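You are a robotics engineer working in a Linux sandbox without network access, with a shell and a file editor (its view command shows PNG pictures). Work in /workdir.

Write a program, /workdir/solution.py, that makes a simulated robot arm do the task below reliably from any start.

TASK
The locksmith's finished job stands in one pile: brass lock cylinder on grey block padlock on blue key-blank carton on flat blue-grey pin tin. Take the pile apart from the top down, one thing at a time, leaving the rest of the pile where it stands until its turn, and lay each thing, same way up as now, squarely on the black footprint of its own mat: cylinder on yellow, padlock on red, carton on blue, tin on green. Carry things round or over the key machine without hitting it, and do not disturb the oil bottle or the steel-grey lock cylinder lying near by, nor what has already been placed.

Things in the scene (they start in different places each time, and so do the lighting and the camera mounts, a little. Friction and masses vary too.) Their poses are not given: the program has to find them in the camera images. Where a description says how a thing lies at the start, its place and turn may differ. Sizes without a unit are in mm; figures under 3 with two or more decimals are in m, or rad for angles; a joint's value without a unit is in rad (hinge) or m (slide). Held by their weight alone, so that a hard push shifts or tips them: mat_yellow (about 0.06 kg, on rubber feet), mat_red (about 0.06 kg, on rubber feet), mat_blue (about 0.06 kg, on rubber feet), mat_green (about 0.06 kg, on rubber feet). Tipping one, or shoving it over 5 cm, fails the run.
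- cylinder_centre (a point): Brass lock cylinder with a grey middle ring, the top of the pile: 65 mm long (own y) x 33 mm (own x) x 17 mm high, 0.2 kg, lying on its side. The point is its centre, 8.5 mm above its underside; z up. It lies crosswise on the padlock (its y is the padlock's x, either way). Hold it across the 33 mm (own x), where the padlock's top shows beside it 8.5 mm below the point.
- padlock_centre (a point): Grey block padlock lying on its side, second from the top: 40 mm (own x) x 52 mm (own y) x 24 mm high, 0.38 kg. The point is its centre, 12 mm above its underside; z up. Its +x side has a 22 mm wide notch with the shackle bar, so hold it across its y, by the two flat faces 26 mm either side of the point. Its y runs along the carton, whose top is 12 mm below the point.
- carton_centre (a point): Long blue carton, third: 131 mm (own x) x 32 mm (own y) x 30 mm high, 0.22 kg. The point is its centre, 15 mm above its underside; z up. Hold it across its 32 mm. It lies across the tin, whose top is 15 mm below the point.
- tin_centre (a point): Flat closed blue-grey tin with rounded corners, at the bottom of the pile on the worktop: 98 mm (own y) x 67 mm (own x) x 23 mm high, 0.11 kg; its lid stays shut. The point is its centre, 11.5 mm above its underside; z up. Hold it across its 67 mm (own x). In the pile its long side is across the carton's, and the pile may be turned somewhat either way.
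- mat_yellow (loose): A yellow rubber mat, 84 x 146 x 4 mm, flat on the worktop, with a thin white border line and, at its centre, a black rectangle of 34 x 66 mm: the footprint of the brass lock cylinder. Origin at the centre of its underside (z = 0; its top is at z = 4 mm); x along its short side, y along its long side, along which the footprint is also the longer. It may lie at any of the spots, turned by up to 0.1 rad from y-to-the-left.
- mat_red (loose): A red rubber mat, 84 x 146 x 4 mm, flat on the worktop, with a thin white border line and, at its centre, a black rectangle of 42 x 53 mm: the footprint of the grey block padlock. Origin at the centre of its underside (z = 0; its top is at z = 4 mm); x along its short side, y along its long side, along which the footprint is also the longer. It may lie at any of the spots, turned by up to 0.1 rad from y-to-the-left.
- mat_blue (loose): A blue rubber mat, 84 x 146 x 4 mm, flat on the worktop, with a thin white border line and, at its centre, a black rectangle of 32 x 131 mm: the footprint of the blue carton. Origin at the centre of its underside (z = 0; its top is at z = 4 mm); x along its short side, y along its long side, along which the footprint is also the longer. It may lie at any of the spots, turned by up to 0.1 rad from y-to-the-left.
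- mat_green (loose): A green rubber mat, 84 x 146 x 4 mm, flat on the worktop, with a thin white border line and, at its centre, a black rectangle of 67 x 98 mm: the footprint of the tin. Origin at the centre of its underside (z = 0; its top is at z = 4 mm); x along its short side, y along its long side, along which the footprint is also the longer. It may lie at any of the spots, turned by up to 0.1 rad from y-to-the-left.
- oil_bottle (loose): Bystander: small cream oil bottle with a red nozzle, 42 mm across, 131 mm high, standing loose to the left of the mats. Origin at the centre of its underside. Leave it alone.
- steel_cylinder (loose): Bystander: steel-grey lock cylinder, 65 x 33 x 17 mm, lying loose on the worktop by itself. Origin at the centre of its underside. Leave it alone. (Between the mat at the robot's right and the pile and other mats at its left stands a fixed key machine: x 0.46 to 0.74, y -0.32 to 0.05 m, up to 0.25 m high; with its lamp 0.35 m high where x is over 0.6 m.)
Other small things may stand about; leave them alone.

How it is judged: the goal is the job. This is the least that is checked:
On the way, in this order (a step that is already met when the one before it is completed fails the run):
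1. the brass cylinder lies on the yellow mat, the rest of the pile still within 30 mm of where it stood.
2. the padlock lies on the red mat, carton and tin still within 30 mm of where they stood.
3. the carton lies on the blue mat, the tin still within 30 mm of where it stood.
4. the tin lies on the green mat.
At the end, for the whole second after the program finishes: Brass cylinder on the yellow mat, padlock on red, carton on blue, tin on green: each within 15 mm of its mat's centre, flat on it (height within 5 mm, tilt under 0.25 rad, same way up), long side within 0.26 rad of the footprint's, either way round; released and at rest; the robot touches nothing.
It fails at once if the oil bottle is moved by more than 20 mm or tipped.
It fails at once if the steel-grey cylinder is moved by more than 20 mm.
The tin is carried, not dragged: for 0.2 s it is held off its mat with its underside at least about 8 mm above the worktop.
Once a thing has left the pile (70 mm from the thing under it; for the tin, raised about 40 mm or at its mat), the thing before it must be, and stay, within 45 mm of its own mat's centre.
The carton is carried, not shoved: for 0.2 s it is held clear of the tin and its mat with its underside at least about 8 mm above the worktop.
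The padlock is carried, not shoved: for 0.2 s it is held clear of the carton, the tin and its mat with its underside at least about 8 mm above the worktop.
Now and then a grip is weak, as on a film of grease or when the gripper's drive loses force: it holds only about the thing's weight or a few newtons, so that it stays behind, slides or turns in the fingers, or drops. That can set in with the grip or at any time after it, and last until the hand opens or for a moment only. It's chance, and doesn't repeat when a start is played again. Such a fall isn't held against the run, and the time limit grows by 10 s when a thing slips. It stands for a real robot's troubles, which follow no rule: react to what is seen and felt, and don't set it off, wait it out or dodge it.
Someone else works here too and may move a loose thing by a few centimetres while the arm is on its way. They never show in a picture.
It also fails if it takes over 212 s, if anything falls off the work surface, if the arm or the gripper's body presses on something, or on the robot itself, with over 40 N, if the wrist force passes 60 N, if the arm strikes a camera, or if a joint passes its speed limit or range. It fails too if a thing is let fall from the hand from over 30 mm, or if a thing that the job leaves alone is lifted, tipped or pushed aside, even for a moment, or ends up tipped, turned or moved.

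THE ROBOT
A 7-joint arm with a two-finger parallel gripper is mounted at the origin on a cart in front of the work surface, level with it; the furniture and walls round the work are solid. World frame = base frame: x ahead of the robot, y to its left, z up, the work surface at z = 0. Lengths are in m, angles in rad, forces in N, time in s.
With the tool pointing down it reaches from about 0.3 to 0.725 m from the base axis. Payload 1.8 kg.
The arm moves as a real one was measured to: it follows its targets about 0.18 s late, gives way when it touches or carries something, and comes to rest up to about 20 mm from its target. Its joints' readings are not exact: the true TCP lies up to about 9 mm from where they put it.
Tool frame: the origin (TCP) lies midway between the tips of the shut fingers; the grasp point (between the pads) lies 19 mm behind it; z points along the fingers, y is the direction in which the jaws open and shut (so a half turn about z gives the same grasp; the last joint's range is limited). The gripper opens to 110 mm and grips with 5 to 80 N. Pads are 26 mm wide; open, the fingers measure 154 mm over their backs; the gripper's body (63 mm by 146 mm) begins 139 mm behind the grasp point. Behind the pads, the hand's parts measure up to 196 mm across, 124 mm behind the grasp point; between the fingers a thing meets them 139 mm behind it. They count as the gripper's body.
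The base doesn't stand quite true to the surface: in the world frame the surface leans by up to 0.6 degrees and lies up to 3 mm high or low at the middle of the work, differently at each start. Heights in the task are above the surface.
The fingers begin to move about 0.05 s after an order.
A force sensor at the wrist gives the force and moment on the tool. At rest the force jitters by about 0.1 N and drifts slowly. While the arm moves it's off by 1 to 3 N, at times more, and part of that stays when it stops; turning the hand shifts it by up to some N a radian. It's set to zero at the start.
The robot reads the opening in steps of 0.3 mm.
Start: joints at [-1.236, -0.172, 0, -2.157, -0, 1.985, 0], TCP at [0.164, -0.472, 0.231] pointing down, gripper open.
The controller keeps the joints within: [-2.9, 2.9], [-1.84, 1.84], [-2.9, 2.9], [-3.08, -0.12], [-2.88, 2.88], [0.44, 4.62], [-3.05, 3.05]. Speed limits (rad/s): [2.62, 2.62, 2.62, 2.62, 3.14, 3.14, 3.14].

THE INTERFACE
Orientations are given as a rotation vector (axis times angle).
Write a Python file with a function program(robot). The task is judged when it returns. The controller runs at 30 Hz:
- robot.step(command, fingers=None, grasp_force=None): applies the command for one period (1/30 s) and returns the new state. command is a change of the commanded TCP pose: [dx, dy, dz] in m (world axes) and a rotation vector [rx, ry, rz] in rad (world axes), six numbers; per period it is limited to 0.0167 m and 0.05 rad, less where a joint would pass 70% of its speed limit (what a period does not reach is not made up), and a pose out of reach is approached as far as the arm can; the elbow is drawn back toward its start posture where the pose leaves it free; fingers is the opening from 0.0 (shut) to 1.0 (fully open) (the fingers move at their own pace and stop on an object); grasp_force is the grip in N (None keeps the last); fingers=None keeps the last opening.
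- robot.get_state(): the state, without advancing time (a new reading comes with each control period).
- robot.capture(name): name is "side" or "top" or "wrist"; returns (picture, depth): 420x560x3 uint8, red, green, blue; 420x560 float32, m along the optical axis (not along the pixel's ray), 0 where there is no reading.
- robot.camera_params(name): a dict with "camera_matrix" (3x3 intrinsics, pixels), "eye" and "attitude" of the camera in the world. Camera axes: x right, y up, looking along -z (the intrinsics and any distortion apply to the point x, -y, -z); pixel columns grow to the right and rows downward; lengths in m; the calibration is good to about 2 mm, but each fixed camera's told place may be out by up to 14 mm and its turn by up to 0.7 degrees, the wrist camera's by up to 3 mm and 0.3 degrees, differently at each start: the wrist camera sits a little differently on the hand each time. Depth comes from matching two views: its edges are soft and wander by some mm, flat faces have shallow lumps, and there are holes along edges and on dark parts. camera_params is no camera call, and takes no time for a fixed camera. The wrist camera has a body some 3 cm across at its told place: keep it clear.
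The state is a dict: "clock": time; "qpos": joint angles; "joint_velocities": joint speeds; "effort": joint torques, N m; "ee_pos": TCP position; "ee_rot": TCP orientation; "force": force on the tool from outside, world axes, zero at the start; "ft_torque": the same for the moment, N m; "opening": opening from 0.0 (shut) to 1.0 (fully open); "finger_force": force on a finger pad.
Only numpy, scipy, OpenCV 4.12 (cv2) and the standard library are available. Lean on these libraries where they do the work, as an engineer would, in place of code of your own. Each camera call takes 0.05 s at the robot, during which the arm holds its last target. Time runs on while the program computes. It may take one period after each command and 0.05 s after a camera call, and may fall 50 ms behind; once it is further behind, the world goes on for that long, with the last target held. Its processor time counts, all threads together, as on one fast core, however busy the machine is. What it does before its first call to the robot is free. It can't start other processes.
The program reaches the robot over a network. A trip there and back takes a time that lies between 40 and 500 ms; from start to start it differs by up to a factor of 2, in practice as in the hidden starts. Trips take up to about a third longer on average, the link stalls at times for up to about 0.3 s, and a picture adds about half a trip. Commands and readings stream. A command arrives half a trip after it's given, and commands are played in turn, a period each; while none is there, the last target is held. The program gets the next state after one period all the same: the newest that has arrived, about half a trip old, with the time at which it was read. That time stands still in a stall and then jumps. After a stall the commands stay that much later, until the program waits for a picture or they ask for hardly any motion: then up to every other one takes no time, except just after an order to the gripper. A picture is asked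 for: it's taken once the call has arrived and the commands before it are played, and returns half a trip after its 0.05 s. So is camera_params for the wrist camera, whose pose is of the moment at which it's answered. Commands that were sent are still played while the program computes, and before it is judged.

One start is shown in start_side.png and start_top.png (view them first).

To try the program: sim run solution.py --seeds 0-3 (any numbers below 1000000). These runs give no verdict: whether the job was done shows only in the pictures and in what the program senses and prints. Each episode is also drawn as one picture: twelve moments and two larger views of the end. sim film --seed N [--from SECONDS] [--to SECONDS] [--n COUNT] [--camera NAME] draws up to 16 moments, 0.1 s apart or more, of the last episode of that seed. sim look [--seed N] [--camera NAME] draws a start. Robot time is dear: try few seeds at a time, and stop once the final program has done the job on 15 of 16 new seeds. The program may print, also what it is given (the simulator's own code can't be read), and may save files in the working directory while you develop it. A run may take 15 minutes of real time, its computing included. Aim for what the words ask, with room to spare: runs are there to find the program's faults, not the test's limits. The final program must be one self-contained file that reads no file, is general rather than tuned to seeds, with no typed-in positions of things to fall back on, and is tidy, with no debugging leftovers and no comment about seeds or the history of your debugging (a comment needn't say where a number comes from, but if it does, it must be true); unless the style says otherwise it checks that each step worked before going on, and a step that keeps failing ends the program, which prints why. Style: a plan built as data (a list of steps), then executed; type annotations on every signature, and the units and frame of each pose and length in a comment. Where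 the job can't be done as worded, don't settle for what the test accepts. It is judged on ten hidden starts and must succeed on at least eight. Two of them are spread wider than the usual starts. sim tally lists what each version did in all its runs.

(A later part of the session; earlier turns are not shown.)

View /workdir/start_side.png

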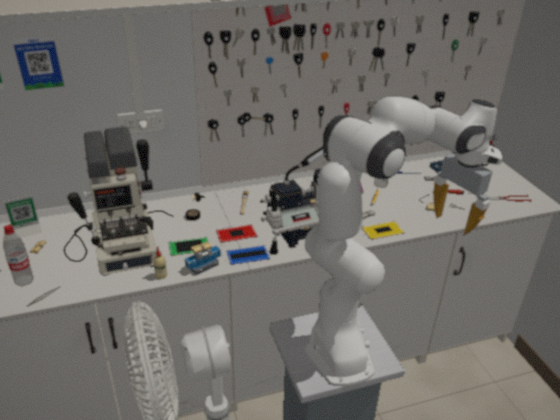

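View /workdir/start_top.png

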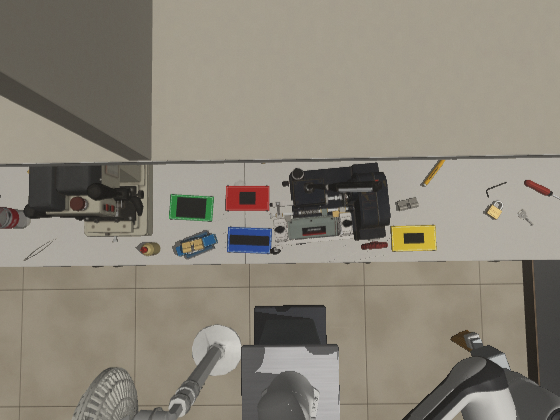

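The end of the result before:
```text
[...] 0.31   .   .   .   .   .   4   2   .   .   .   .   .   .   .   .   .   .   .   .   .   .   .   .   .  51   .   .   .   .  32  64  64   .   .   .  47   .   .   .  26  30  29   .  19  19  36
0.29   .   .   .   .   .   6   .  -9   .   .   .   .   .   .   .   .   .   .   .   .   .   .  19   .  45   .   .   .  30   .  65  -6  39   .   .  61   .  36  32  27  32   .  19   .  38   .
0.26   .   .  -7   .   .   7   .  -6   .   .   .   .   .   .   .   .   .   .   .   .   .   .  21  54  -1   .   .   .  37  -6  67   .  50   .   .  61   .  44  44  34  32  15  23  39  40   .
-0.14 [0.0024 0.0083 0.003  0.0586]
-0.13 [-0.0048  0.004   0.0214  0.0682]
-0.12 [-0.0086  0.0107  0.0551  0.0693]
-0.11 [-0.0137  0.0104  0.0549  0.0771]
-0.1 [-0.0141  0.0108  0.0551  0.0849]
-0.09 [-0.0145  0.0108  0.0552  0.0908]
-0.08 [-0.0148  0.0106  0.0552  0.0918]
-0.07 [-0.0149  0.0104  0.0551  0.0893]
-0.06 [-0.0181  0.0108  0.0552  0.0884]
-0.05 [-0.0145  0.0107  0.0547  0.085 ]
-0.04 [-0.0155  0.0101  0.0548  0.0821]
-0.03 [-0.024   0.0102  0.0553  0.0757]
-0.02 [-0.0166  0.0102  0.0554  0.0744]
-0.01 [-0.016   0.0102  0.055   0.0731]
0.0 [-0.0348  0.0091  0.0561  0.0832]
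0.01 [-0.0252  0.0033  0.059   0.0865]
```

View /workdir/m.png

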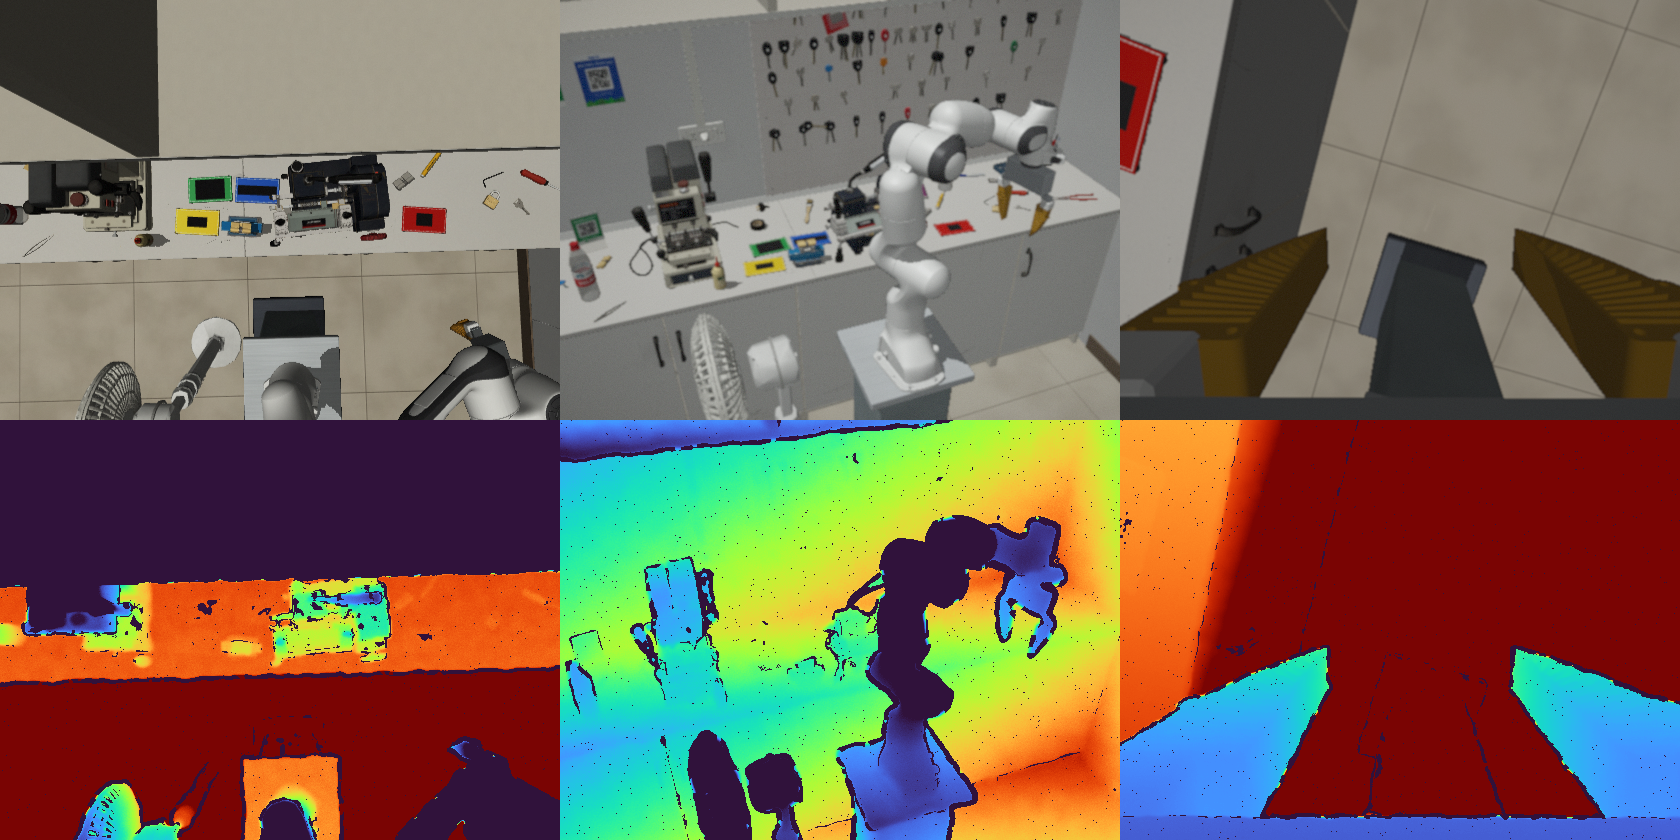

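```bash
cd /workdir; cat > e1.py <<'E'
import numpy as np, pickle
from scipy.spatial.transform import Rotation as R
def program(robot):
    s=robot.get_state(); c={'p':s['ee_pos'].copy(),'r':R.from_rotvec(s['ee_rot'])}; log=[];shots=[]
    def step(p,r,**k):
        s=robot.step(np.r_[p-c['p'],(r*c['r'].inv()).as_rotvec()],**k);c['p']=p;c['r']=r;log.append((p,r.as_rotvec(),s));return s
    def wait(t,**k):
        for i in range(int(t*30)):s=step(c['p'],c['r'],**k)
        return s
    def go(p,yaw,v=.2):
        p=np.array(p);r=R.from_euler('z',yaw)*R.from_euler('x',np.pi);p0,r0=c['p'],c['r'];w=(r*r0.inv()).as_rotvec()
        n=int(30*max(np.linalg.norm(p-p0)/v,np.linalg.norm(w)/.75,.6))
        for i in range(1,n+1):
            u=i/n;u=u*u*(3-2*u);step(p0+u*(p-p0),R.from_rotvec(u*w)*r0)
        s=wait(1);print(p,np.round((s['ee_pos']-p)*1e3,1),np.round((R.from_rotvec(s['ee_rot'])*r.inv()).as_rotvec(),3),np.round(s['force'],1),np.round(s['qpos'],2))
    def shot(): shots.append((robot.capture('wrist'),robot.camera_params('wrist'),robot.get_state()))
    h=np.pi/2
    go([.5,-.45,.3],-h);shot()
    go([.5,-.2,.32],-.7);shot()
    go([.5,0.03,.3],0);shot()
    go([.53,.15,.28],h);shot()
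    go([.53,.15,.18],h);shot()
    go([.53,.15,.13],h);shot()
    for k in range(1,4): go([.53+.003*k,.15,.13],h)
    go([.53,.17,.15],h);go([.53,.17,.15],0);shot()
    wait(1,fingers=.5);shot();wait(1,fingers=0);shot();wait(1,fingers=1)
    go([.53,.2,.15],-h);shot()
    go([.64,.27,.12],-h);shot()
    pickle.dump((log,shots),open('d/e1.pkl','wb'))
E
sim run e1.py --seeds 2; cat > a1.py <<'E'
import numpy as np,pickle,cv2
from scipy.spatial.transform import Rotation as R
np.set_printoptions(precision=4,suppress=True,linewidth=220)
log,sh=pickle.load(open('d/e1.pkl','rb'))
ims=[]
for (im,d),p,s in sh:
    Rt=R.from_rotvec(s['ee_rot']);print(Rt.inv().apply(p['eye']-s['ee_pos']),(Rt.inv()*R.from_rotvec(p['attitude'])).as_rotvec())
    K=p['camera_matrix'];v,u=np.mgrid[:420,:560]
    P=np.stack([(u-K[0,2])/K[0,0]*d,-(v-K[1,2])/K[1,1]*d,-d],-1)@R.from_rotvec(p['attitude']).as_matrix().T+p['eye']
    z=cv2.applyColorMap(np.uint8(np.clip((P[...,2]+.01)/(.25 if len(ims)<3 else .12),0,1)*255),cv2.COLORMAP_TURBO);z[d==0]=0
    ims.append(np.vstack([im[...,::-1],z]))
cv2.imwrite('m.png',np.vstack([np.hstack(ims[:3]),np.hstack(ims[3:6])]));cv2.imwrite('m2.png',np.vstack([np.hstack(ims[6:9]),np.hstack(ims[8:11])]))
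E
python3 a1.py
```

View /workdir/m.png

View /workdir/m2.png

```text
seed 2: ran (36.19 s, 0.06 s of it while the program computed)
  peaks (forces smoothed over 0.04 s; joint_speed as a share of its limit): {'wrist_N': 2.14, 'joint_speed': 0.42}; upsets: ['mat_yellow was moved 19 mm at 14.4 s']
  printed:
    [ 0.5  -0.45  0.3 ] [ 1.8  0.1 -3.9] [-0.007 -0.008  0.008] [ 0.1 -0.4 -0.1] [-0.84  0.38  0.14 -1.29 -0.05  1.67  0.86]
    [ 0.5  -0.2   0.32] [-0.9 -2.8 -1.7] [-0.009  0.023 -0.009] [ 0.2 -0.1  0. ] [-0.57 -0.06  0.19 -1.8  -0.01  1.73  0.33]
    [0.5  0.03 0.3 ] [ 0.3 -0.9 -1.5] [-0.007  0.018 -0.009] [-0.2  0.5 -0.4] [-0.18 -0.18  0.22 -1.98  0.03  1.79  0.04]
    [0.53 0.15 0.28] [-7.8  2.3 -3. ] [ 0.014  0.018 -0.016] [-0.3 -0.1 -0.1] [ 0.16 -0.04  0.11 -1.89  0.02  1.84 -1.29]
    [0.53 0.15 0.18] [-3.1  3.3 -5.7] [ 0.012  0.024 -0.015] [-0.6 -0.1 -0.1] [ 0.2   0.04  0.07 -2.06  0.02  2.08 -1.29]
    [0.53 0.15 0.13] [-3.8  2.9 -3.2] [ 0.012  0.022 -0.016] [-0.6  0.4 -0.1] [ 0.23  0.09  0.05 -2.13  0.02  2.2  -1.29]
    [0.533 0.15  0.13 ] [-6.2  2.1 -3.1] [ 0.011  0.02  -0.017] [-0.4  0.2 -0. ] [ 0.24  0.09  0.03 -2.13  0.02  2.2  -1.29]
    [0.536 0.15  0.13 ] [-7.5  1.6 -2. ] [ 0.011  0.017 -0.017] [-0.6  0.4  0.2] [ 0.25  0.09  0.03 -2.13  0.02  2.2  -1.29]
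    [0.539 0.15  0.13 ] [-7.6  1.5 -1.4] [ 0.012  0.014 -0.017] [-0.6  0.2 -0.2] [ 0.25  0.09  0.02 -2.12  0.02  2.2  -1.29]
    [0.53 0.17 0.15] [ 4.5  3.4 -7.4] [ 0.017 -0.005  0.008] [-0.3 -0.  -0.2] [ 0.28  0.08  0.02 -2.1   0.02  2.19 -1.28]
    [0.53 0.17 0.15] [ 4.2  4.3 -7.4] [ 0.015 -0.006  0.008] [ 0.  -0.1 -0. ] [ 0.32  0.08 -0.01 -2.1   0.02  2.19  0.29]
    [0.53 0.2  0.15] [-1.7  2.6 -3.7] [ 0.014 -0.005  0.008] [-0.1 -0.1 -0.2] [ 0.37  0.09 -0.01 -2.08  0.01  2.17  1.91]
    [0.64 0.27 0.12] [ 0.6  1.7 -5.1] [ 0.012 -0.003  0.007] [ 0.2 -0.4 -0.1] [ 0.4   0.51 -0.01 -1.54  0.01  2.06  1.95]
seed 2 drawn, picture: /workdir/pics/film_2_2.png
1 run
[ 0.0693 -0.0082 -0.2217] [2.1094 2.1098 0.2247]
[ 0.0693 -0.0082 -0.2217] [2.1094 2.1098 0.2246]
[ 0.0693 -0.0082 -0.2217] [2.1093 2.1098 0.2246]
[ 0.0693 -0.0082 -0.2217] [2.1094 2.1098 0.2246]
[ 0.0693 -0.0082 -0.2217] [2.1094 2.1098 0.2246]
[ 0.0693 -0.0082 -0.2217] [2.1094 2.1098 0.2246]
[ 0.0693 -0.0082 -0.2217] [2.1093 2.1098 0.2246]
[ 0.0693 -0.0082 -0.2217] [2.1094 2.1098 0.2246]
[ 0.0693 -0.0082 -0.2217] [2.1094 2.1098 0.2246]
[ 0.0693 -0.0082 -0.2217] [2.1094 2.1098 0.2246]
[ 0.0693 -0.0082 -0.2217] [2.1094 2.1098 0.2246]
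```

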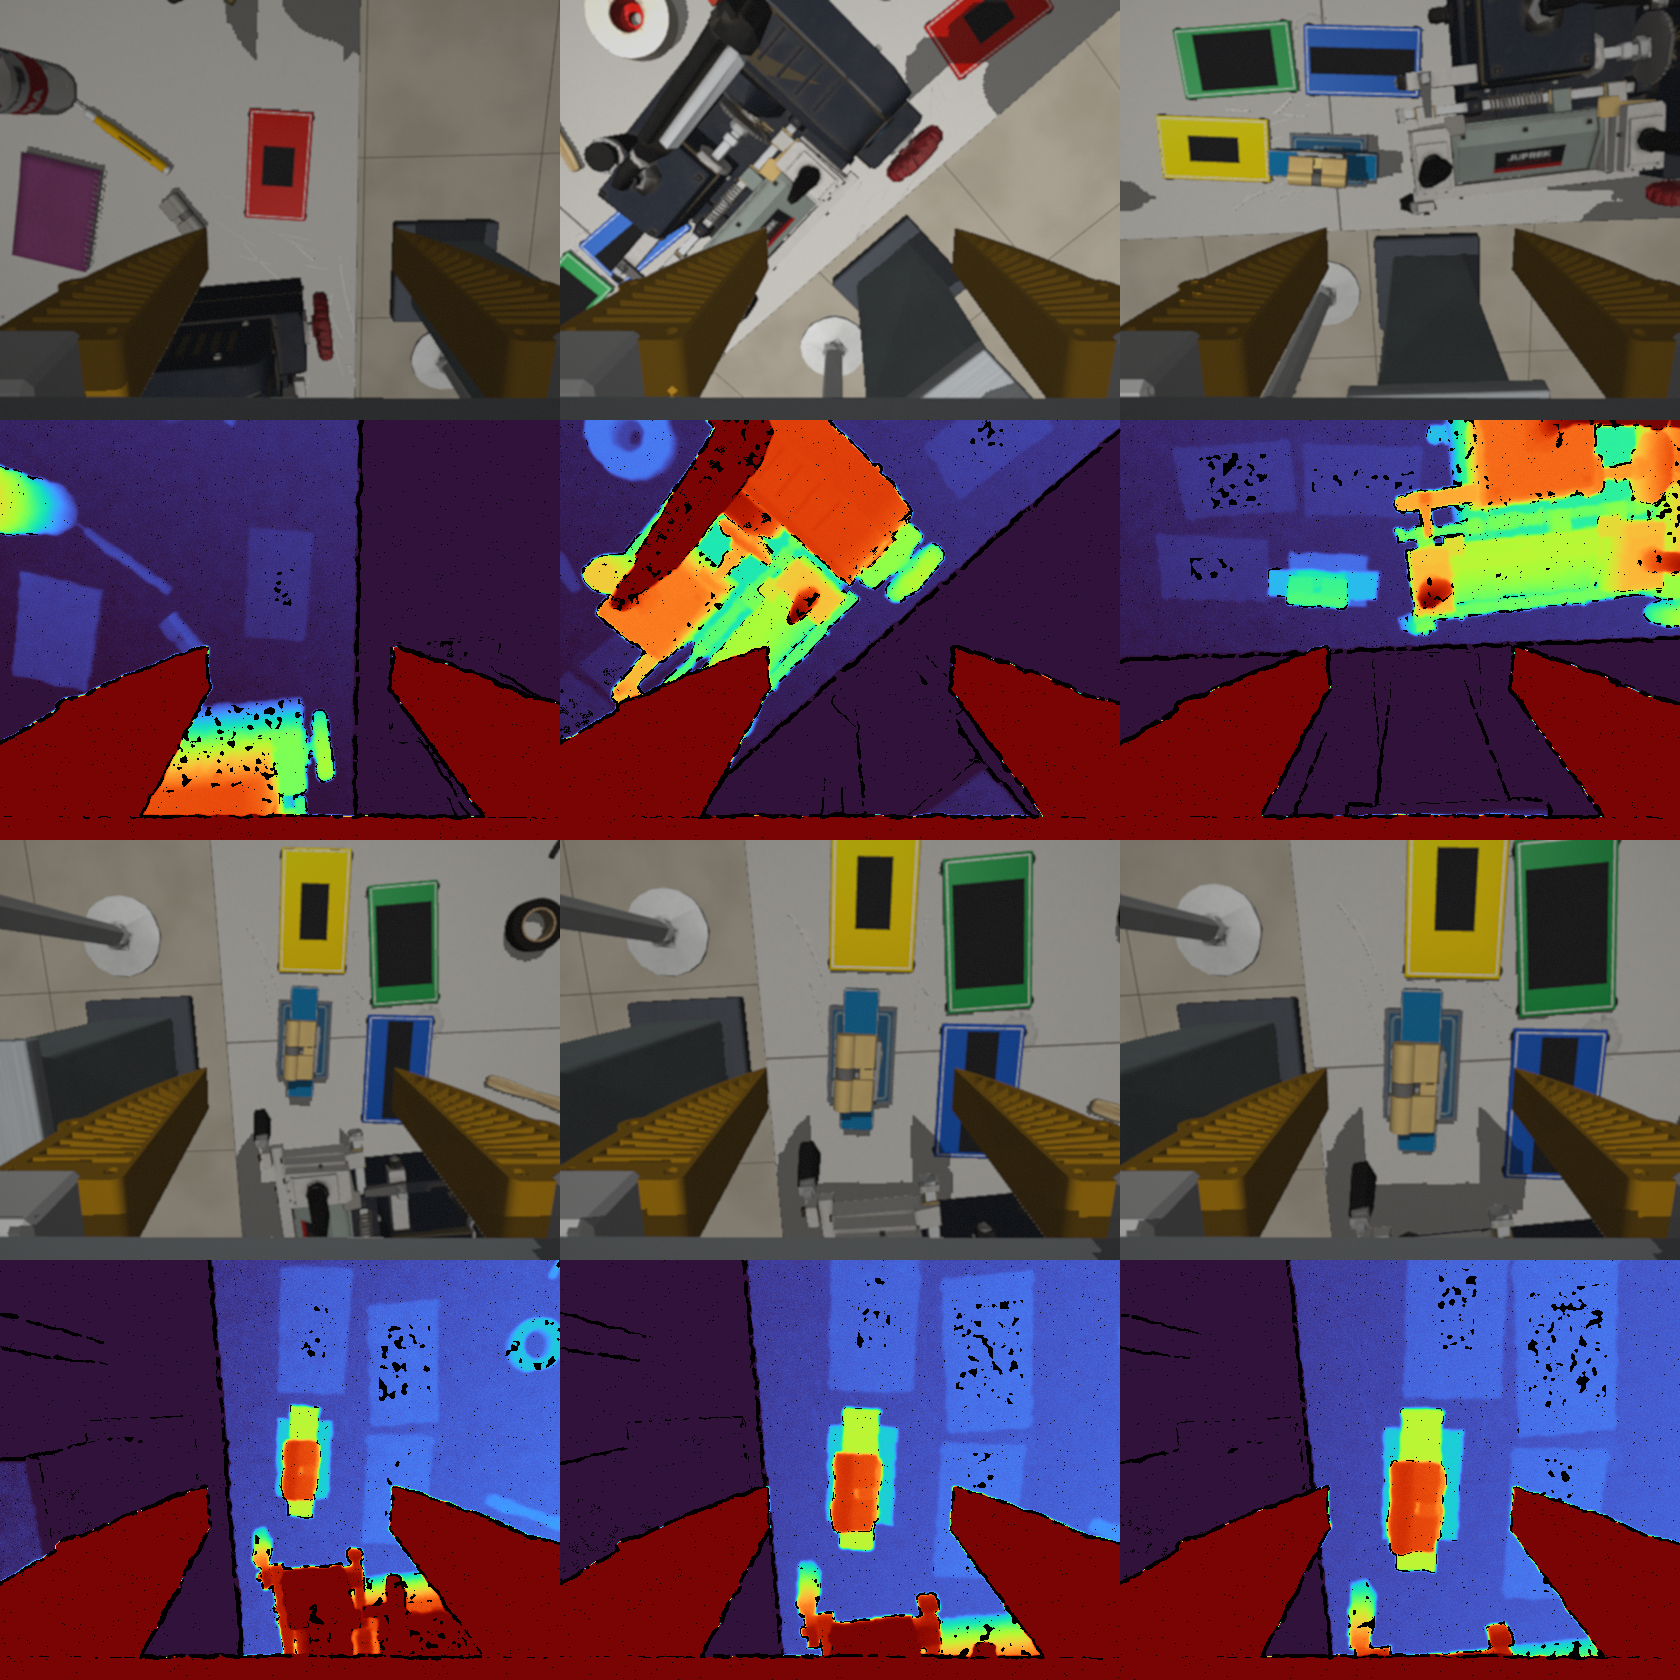

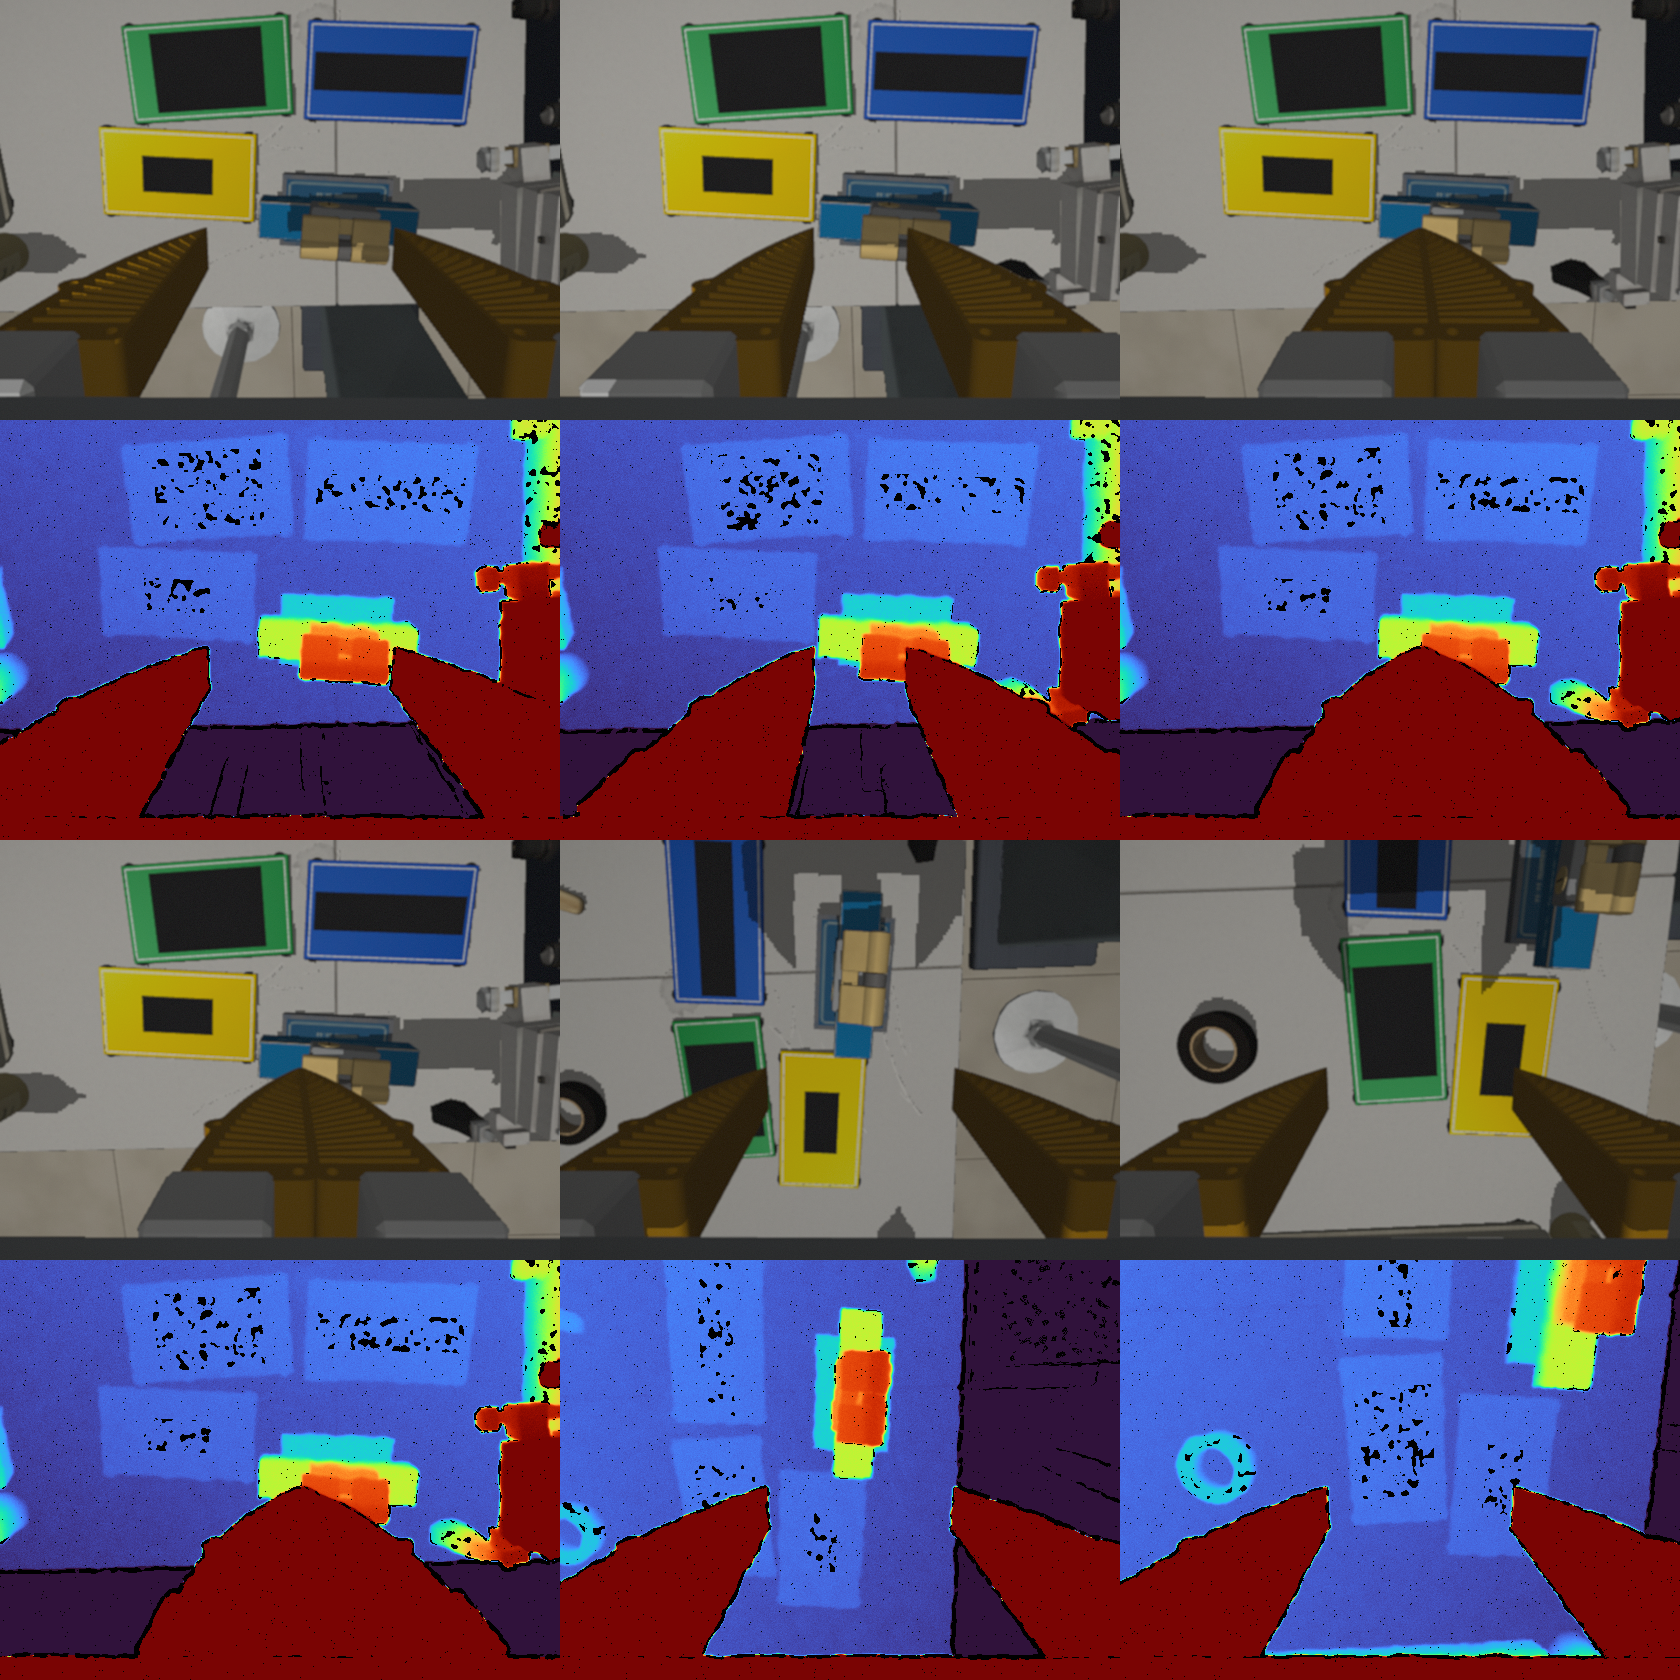

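```bash
cd /workdir; cat > a2.py <<'E'
import numpy as np,pickle,cv2
from scipy.spatial.transform import Rotation as R
np.set_printoptions(precision=4,suppress=True,linewidth=220)
log,sh=pickle.load(open('d/e1.pkl','rb'))
H=np.full((32,50),-1.)
for k,((im,d),p,s) in enumerate(sh):
    Rt=R.from_rotvec(s['ee_rot']).as_matrix()
    K=p['camera_matrix'];v,u=np.mgrid[:420,:560]
    P=np.stack([(u-K[0,2])/K[0,0]*d,-(v-K[1,2])/K[1,1]*d,-d],-1)@R.from_rotvec(p['attitude']).as_matrix().T+p['eye']
    T=(P-s['ee_pos'])@Rt
    m=(d>0)&(abs(P[...,2])<.02)&(np.ptp(im,axis=2)<20)&(im[...,1]>60);Q=P[m];A=np.c_[Q[:,:2]-[.53,.15],np.ones(len(Q))];w=np.ones(len(Q),bool)
    for t in(.006,.003,.002,.002):c=np.linalg.lstsq(A[w],Q[w,2])[0];w=abs(A@c-Q[:,2])<t
    h=P[...,2]-(P[...,:2]-[.53,.15])@c[:2]-c[2]
    print(k,'plane',c,np.std((A@c-Q[:,2])[w]).round(4))
    flat=(cv2.dilate(d,None)-cv2.erode(d,None))<.012
    for sg in(1,-1):
        m=flat&(d>0)&(T[...,2]>-.05)&(T[...,2]<.01)&(abs(T[...,1])<.09)&(T[...,1]*sg>0)&(abs(T[...,0])<.03)
        if k in(0,6,7):print('   finger',s['opening']*.055,np.percentile(T[m],[.5,25,50,75,99.5],axis=0).T.ravel())
    if k>1:
      for nm,lo,hi in(('cyl',.084,.1),('pad',.073,.08),('cart',.048,.057),('tin',.018,.028)):
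        m=(d>0)&(h>lo)&(h<hi)&(np.linalg.norm(P[...,:2]-[.53,.15],axis=2)<.085)
        m=cv2.morphologyEx(m.astype('u1'),cv2.MORPH_OPEN,np.ones((3,3)))>0
        if m.sum()>5:
          r=cv2.minAreaRect(np.float32(P[m][:,:2]*1e3));print('   ',nm,np.round(np.r_[r[0],r[1],r[2]],1),np.percentile(h[m],[10,50,90]))
    m=flat&(d>0)&(T[...,2]>.02);Q=P[m]
    i=np.floor((0.74-Q[:,0])/.01).astype(int);j=np.floor((0.12-Q[:,1])/.01).astype(int);m=(i>=0)&(i<32)&(j>=0)&(j<50)
    np.maximum.at(H,(i[m],j[m]),Q[m,2])
print('     ',' '.join('%3d'%(12-k) for k in range(50)))
for k,r in enumerate(H):print('%.3f'%(0.735-.01*k),' '.join('%3d'%(x*100) if x>.015 else '  .' for x in r))
for p,r,s in log:
    if .001<s['opening']<.99: print(round(s['clock'],2),round(s['opening'],2),round(s['finger_force'],1),end=' | ')
cv2.imwrite('m.png',np.hstack([cv2.resize(sh[5][0][0][130:330,230:380,::-1],None,fx=4,fy=4),cv2.resize(sh[6][0][0][130:330,240:440,::-1],None,fx=4,fy=4)]))
E
python3 a2.py
```

View /workdir/m.png

```text
0 plane [-0.0104 -0.0177 -0.0154] 0.0009
   finger 0.05500995475113122 [-0.0126 -0.0035  0.0059  0.0088  0.0102  0.0547  0.0555  0.056   0.0627  0.0762 -0.0499 -0.0427 -0.0343 -0.0229 -0.0062]
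   finger 0.05500995475113122 [-0.012  -0.0011  0.0081  0.0097  0.0109 -0.0746 -0.0629 -0.055  -0.0545 -0.0539 -0.0498 -0.0426 -0.0345 -0.0245 -0.0091]
1 plane [ 0.0002 -0.015  -0.0082] 0.0009
2 plane [ 0.0107 -0.0115 -0.0024] 0.0009
    cyl [515.4 135.8  66.   33.2  86.4] [0.0874 0.0909 0.0954]
    pad [534.7 133.6  50.2   4.2  85.5] [0.0745 0.0778 0.0794]
    cart [519.5 136.9 128.5  32.3  86.1] [0.0526 0.0546 0.0559]
    tin [522.9 136.5  96.5  64.4  85.9] [0.022  0.0241 0.0256]
3 plane [ 0.0169 -0.0089 -0.0005] 0.0009
    cyl [525.7 133.2  66.3  33.3  85.8] [0.087  0.0907 0.0953]
    cart [530.4 135.5 129.5  31.2  87.8] [0.0528 0.0549 0.0561]
    tin [532.  133.9  99.4  66.9  87.3] [0.0211 0.0238 0.0255]
4 plane [ 0.0165 -0.007  -0.0003] 0.0008
    cyl [523.8 135.9  66.7  33.8  86.1] [0.0871 0.091  0.0954]
    pad [543.7 143.   25.9   3.8  81.4] [0.0745 0.0781 0.0795]
    cart [528.1 137.4 132.   31.5  87.8] [0.0532 0.0548 0.0558]
    tin [530.4 136.   98.9  66.4  87.7] [0.0216 0.0239 0.0252]
5 plane [ 0.0163 -0.006  -0.0002] 0.0008
    cyl [523.2 137.1  68.5  33.4  86.3] [0.0875 0.091  0.0954]
    pad [542.6 143.8  33.5   4.6  85.7] [0.0758 0.0783 0.0795]
    cart [527.  139.2 131.4  31.4  87.4] [0.0535 0.0548 0.0559]
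    tin [529.7 138.6  97.   66.5  87.8] [0.022  0.0239 0.0253]
6 plane [ 0.0156 -0.0094  0.0002] 0.0008
   finger 0.05500995475113122 [-0.0128 -0.0033  0.0057  0.009   0.0106  0.0547  0.0557  0.0561  0.0633  0.0762 -0.0498 -0.0421 -0.033  -0.0222 -0.0042]
   finger 0.05500995475113122 [-0.012  -0.0017  0.0077  0.0095  0.0108 -0.0748 -0.0625 -0.0549 -0.0544 -0.0536 -0.0498 -0.0431 -0.0346 -0.0238 -0.0058]
    cyl [521.3 138.5  65.7  34.1  87.7] [0.0871 0.0906 0.0953]
    pad [540.  137.8  51.6   7.3  84.2] [0.0752 0.0781 0.0793]
    cart [525.9 140.1 131.   32.7  88.7] [0.0528 0.0548 0.0558]
    tin [528.  138.3  99.1  65.2  88.6] [0.0225 0.0239 0.0251]
7 plane [ 0.0157 -0.0093  0.0002] 0.0008
   finger 0.02750497737556561 [-0.0115  0.0014  0.0085  0.0096  0.0108  0.0275  0.0283  0.0305  0.039   0.0494 -0.0498 -0.0432 -0.0354 -0.0246 -0.008 ]
   finger 0.02750497737556561 [-0.006   0.009   0.0095  0.01    0.0109 -0.0484 -0.0396 -0.0349 -0.0304 -0.0266 -0.0499 -0.0451 -0.0379 -0.0268 -0.0079]
    cyl [521.1 139.3  63.8  34.5  86.8] [0.0868 0.09   0.0953]
    pad [539.9 137.8  51.9   6.9  85.8] [0.0751 0.0781 0.0794]
    cart [525.2 139.8 131.1  33.8  87.7] [0.053  0.0548 0.0558]
    tin [527.5 139.6  99.   67.   89. ] [0.0225 0.024  0.0252]
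8 plane [ 0.0156 -0.0095  0.0002] 0.0008
    cyl [531.1 133.3  71.4  29.7  62.9] [0.0866 0.0895 0.0947]
    pad [540.  138.5  50.4   7.3  83.3] [0.0752 0.0781 0.0793]
    cart [525.8 140.  130.7  33.   87. ] [0.053  0.0547 0.0558]
    tin [551.1 138.2  98.1  20.   88.5] [0.0225 0.0239 0.0252]
9 plane [ 0.0134 -0.0071  0.0007] 0.0008
    cyl [524.3 143.2  66.5  34.1  86.6] [0.0875 0.091  0.0954]
    pad [543.8 144.7  43.7   4.1  86.1] [0.0753 0.0782 0.0794]
    cart [527.8 144.3 132.2  31.2  87.4] [0.0536 0.0549 0.0559]
    tin [531.  143.3  98.5  66.2  88.3] [0.0223 0.0239 0.0251]
10 plane [ 0.0153 -0.0082  0.0007] 0.0007
    cyl [527.  150.6  40.   35.3  85.5] [0.0868 0.0906 0.0954]
    pad [541.3 146.6  34.3  25.   72.5] [0.0749 0.0781 0.0793]
    cart [532.3 162.6  82.5  35.3  87.6] [0.0526 0.0548 0.0558]
    tin [557.5 148.9  72.2  21.3  87.1] [0.0227 0.0241 0.0252]
       12  11  10   9   8   7   6   5   4   3   2   1   0  -1  -2  -3  -4  -5  -6  -7  -8  -9 -10 -11 -12 -13 -14 -15 -16 -17 -18 -19 -20 -21 -22 -23 -24 -25 -26 -27 -28 -29 -30 -31 -32 -33 -34 -35 -36 -37
0.735   .   .   .   .   .   .   .   .   .   .   .   .   .   .   .   .   .   .   .   .   .   .   .   .   .   .   .   .   .   .   .   .   .   .   .   .   .   .   .   .   .   .   .   .   .   .   .   .   .   .
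0.725   .   .   .   .   .   .   .   .   .   .   .   .   .   .   .   .   .   .   .   .   .   .   .   .   .   .   .   .   .   .   .   .   .   .   .   .   .   .   .   .   .   .   .   .   .   .   .   .   .   .
0.715   .   .   .   .   .   .   .   .   .   .   .   .   .   .   .   .   .   .   .   .   .   .   .   .   .   .   .   .   .   .   .   .   .   .   .   .   .   .   .   .   .   .   .   .   .   .   .   .   .   .
0.705   .   .   .   .   .   .   .   .   .   .   .   .   .   3   .  15  14  14   9   9   9   9   .   .   .   .   .   .   .   .   .   .   .   .   .   .   .   .   .   .   .   .   .   .   .   .   .   .   .   .
0.695   .   .   .   .   .   .   .   .   .   .   6   6   5   8  15  15  15  14   .   .   .   .   .   .   .   .   .   .   .   .   .   .   .   .   .   .   .   .   .   .   .   .   .   .   .   .   .   .   .   .
0.685   .   .   .   .   .   .   .   .   .   .   5   5   5   8  17  15  15  15   .   .   .   .   .   .   .   .   .   .   8   8   8   8   .   .   .   .   .   .   .   .   .   .   .   .   .   .   .   .   .   .
0.675   .   .   .   .   .   .   .   .   .   .   .   5   5   8  17  15  15  14   .   .   .   .   .   .   .   .   .   .   8   8  12   8   8   .   .   .   .   .   .   .   .   .   .   .   .   .   .   .   .   .
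0.665   .   .   .   .   .   .   .   .   .   .   .   .   .   8  18  18  18  19  19   .   .   .   .   7   7   8   7   .   8   8  16   8   8   .   .   .   .  20  20   .   .   .   .   .   .   .   .   .   .   .
0.655   .   .   .   .   .   .   .   .   .   .   .   .   .   8  18  18  18  19  23  23  19  18  18  18   7   7   7   .  18  18  17   8   .   .   .   .  20  20  20  20   .   .   .   .   .   .   .   .   .   .
0.645   .   .   .   .   .   .   .   .   .   .   .   .   .   6  18  18  18  19  23  24  25  25  26  26  26   7   7   .  19  19  18   8  20  20  20  20  20  20  20  20  20  20   .   .   .   .   .   .   .   .
0.635   .   .   .   .   .   .   .   .   .   .   .   .   .   6  18  18  18  18  19  24  24  25  26  26  27  28  29  29  19  19  22  22  22  20  20  20  20  20  20  20  20  20   .   .   .   .   .   .   .   .
0.625   .   .   .   .   .   .   .   .  16  16   .  16  16  16  18  18  18  18  18  18  18  18  25  26  27  28  29  29  29  19  21  22  22  20  20  20  20  20  20  20  20  20   9   .   .   .   .   .   .   .
0.615   .   .   .   .   .   .   .  16  16  18  18  16  16  16  17  18  18  18  18  18  18  18  19  19  17  16  28  29  29  29  20  22  22  20  20  20  20  20  20  20  20  20  15   .   .   .   .   .   .   .
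0.605   .   .   .   .   .   .   .  16  16  18  18  16  16  16  17  18  18  18  18  18  18  18  18  18  17  16  16  16  16  18  17  20  20  20  20  20  20  20  20  20  20  20  17   .   .   .   .   .   .   .
0.595   .   .   .   .   .   .   .  16  16  17  17  15  15  15  16  18  18  18  18  18  18  18  17  17  16  10  14  14  14  18  15  10  10  20  20  20  20  20  20  20  20  20  18   .   .   .   .   .   .   .
0.585   .   .   .   .   .   .  10  10  16  16  17  15  14  14  10  17  17  10  10  10  10  10  10  11  11  10  14  14  15  16  15  15  10  20  20  20  20  20  20  20  20  20  20   .   .   .   .   .   .   .
0.575   .   .   .   .   .   .  10  10  11  15  17  15  15  14  14  12  12  12  12  12  12  12  12  12  12  12  14  14  15  15  16  15  12  20  20  20  20  20  20  20  20  20  20   .   .   .   .   .   .   .
0.565   2   2   2   2   .   .   .   .  15  15  15  15  15  14  13  12  12  12  12  12  12  12  12  12  12  12  13  13  15  18  17  16  15  20  20  20  20  20  20  20  20  20  20   3   .   .   .   .   .   .
0.555   2   2   2   2   .   .   .   .  15  16  16  16  15  14  12  12  12  12  12  12  12  12  12  12  12  12  13  12  22  22  16  15  15   .  20  20  20  20  20  20  20  20  20   4   .   .   .   .   .   .
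0.545   8   5   5   5   .   .   .   .  14  23  23  16  15  12  12  12  12  12  12  12  12  12  12  12  12  12  12  12  22  24  23  20  15   .  20  20  20  20  20  20  19  19  19   5   .   .   .   .   .   .
0.535   9   9   5   5   5   .   .   .  13  24  24  22  15  12  12  12  11  11  11  11  12  11  11  11  11  11  11  11  15  24  23  16  15   .  20  19  19  19  19  19  19  19  18   7   .   .   .   .   .   .
0.525   9   9   6   5   5   .   .   .  13  24  24  22  15  12  11  11  11  11  11  11  11  11  11  11  11  11  10  10  15  15  15  15  15   7  18  11  17  18  18  18  18  18  18  10   .   .   .   .   .   .
0.515   9   9   6   5   5   .   .   .  13  15  15  15  15  11  10  10  10  10  10  10  10  10  10  10  10  10  10  10  11  15  15  15  15   .   .  11  11  11  18  18  11  11  11  11   .   .   .   .   .   .
0.505   9   9   5   5   5   .   .   .  12  15  15  15  15  10  10  10  10  10  10  10  10  10  10  10  10  10  10  10  10  10   9  10  10   9   .  10  10  11  11  11  11  11  11  11   .   .   .   .   .   .
0.495   9   9   2   1   .   .   .   .  10  11  10  10  10  10  10  10  10  10  10  10  10  10   9   9   9   9   9   9   9   9   9   9  10   9   .  10  11  11  11  10  10  10  10  10   .   .   .   .   .   .
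0.485   .   1   1   .   .   .   3   5   8  10  10  10  10   .   9   .   .   .   .   9   9   9   9   9   9   9   .   .   .   .   .   9   9   9   .  10  11  11  11  12  12  12  11  11   .   .   .   .   .   .
0.475   .   .   .   .   .   .   3   5   8  10  10  10   .   .   .   .   .   .   .   .   .   .   .   .   .   .   .   .   .   .   .   .   .   .   .   .  10  11  12  12  12  12  12  11   9   .   .   .   .   .
0.465   .   .   .   .   .   .   3   4   7   8   .   .   .   .   .   .   .   .   .   .   .   .   .   .   .   .   .   .   .   .   .   .   .   .   .   .  10  11  11  12  11  11  11  10   9   .   .   .   .   .
0.455   .   .   .   .   .   .   .   .   .   .   .   .   .   .   .   .   .   .   .   .   .   .   .   .   .   .   .   .   .   .   .   .   .   .   .   .   .  10  11  11  11  11   .   .   .   .   .   .   .   .
0.445   .   .   .   .   .   .   .   .   .   .   .   .   .   .   .   .   .   .   .   .   .   .   .   .   .   .   .   .   .   .   .   .   .   .   .   .   .   .   .   .   .   .   .   .   .   .   .   .   .   .
0.435   .   .   .   .   .   .   .   .   .   .   .   .   .   .   .   .   .   .   .   .   .   .   .   .   .   .   .   .   .   .   .   .   .   .   .   .   .   .   .   .   .   .   .   .   .   .   .   .   .   .
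0.425   .   .   .   .   .   .   .   .   .   .   .   .   .   .   .   .   .   .   .   .   .   .   .   .   .   .   .   .   .   .   .   .   .   .   .   .   .   .   .   .   .   .   .   .   .   .   .   .   .   .
25.6 0.97 0.0 | 25.62 0.92 0.0 | 25.67 0.79 0.0 | 25.7 0.68 0.0 | 25.73 0.59 0.0 | 25.76 0.55 0.0 | 25.8 0.52 0.0 | 25.83 0.51 0.0 | 25.87 0.51 0.0 | 25.9 0.5 0.0 | 25.93 0.5 0.0 | 25.96 0.5 0.0 | 25.99 0.5 0.0 | 26.02 0.5 0.0 | 26.07 0.5 0.0 | 26.1 0.5 0.0 | 26.13 0.5 0.0 | 26.17 0.5 0.0 | 26.2 0.5 0.0 | 26.23 0.5 0.0 | 26.27 0.5 0.0 | 26.3 0.5 0.0 | 26.33 0.5 0.0 | 26.37 0.5 0.0 | 26.39 0.5 0.0 | 26.79 0.5 0.0 | 26.83 0.5 0.0 | 26.87 0.5 0.0 | 26.9 0.5 0.0 | 26.93 0.5 0.0 | 26.97 0.49 0.0 | 26.99 0.44 0.0 | 27.03 0.32 0.0 | 27.07 0.21 0.0 | 27.1 0.11 0.0 | 27.13 0.05 0.0 | 27.17 0.03 0.0 | 27.19 0.02 0.0 | 27.23 0.01 0.0 | 27.27 0.0 0.0 | 27.3 0.0 0.0 | 27.33 0.0 0.0 | 27.37 0.0 0.0 | 27.39 0.0 0.0 | 27.43 0.0 0.0 | 27.47 0.0 0.0 | 27.49 0.0 0.0 | 27.52 0.0 0.0 | 27.57 0.0 0.0 | 27.6 0.0 0.0 | 27.62 0.0 0.0 | 27.67 0.0 0.0 | 27.69 0.0 0.0 | 27.73 0.0 0.0 | 27.76 0.0 0.0 | 28.19 0.0 0.0 | 28.23 0.0 0.0 | 28.26 0.0 0.0 | 28.29 0.0 0.0 | 28.32 0.0 0.0 | 28.35 0.02 0.0 | 28.36 0.03 0.0 | 28.36 0.03 0.0 | 28.46 0.33 0.0 | 28.48 0.42 0.0 | 28.52 0.57 0.0 | 28.56 0.69 0.0 | 28.59 0.82 0.0 | 28.62 0.89 0.0 | 28.66 0.96 0.0 | 28.69 0.98 0.0 | 28.72 0.99 0.0 |
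```

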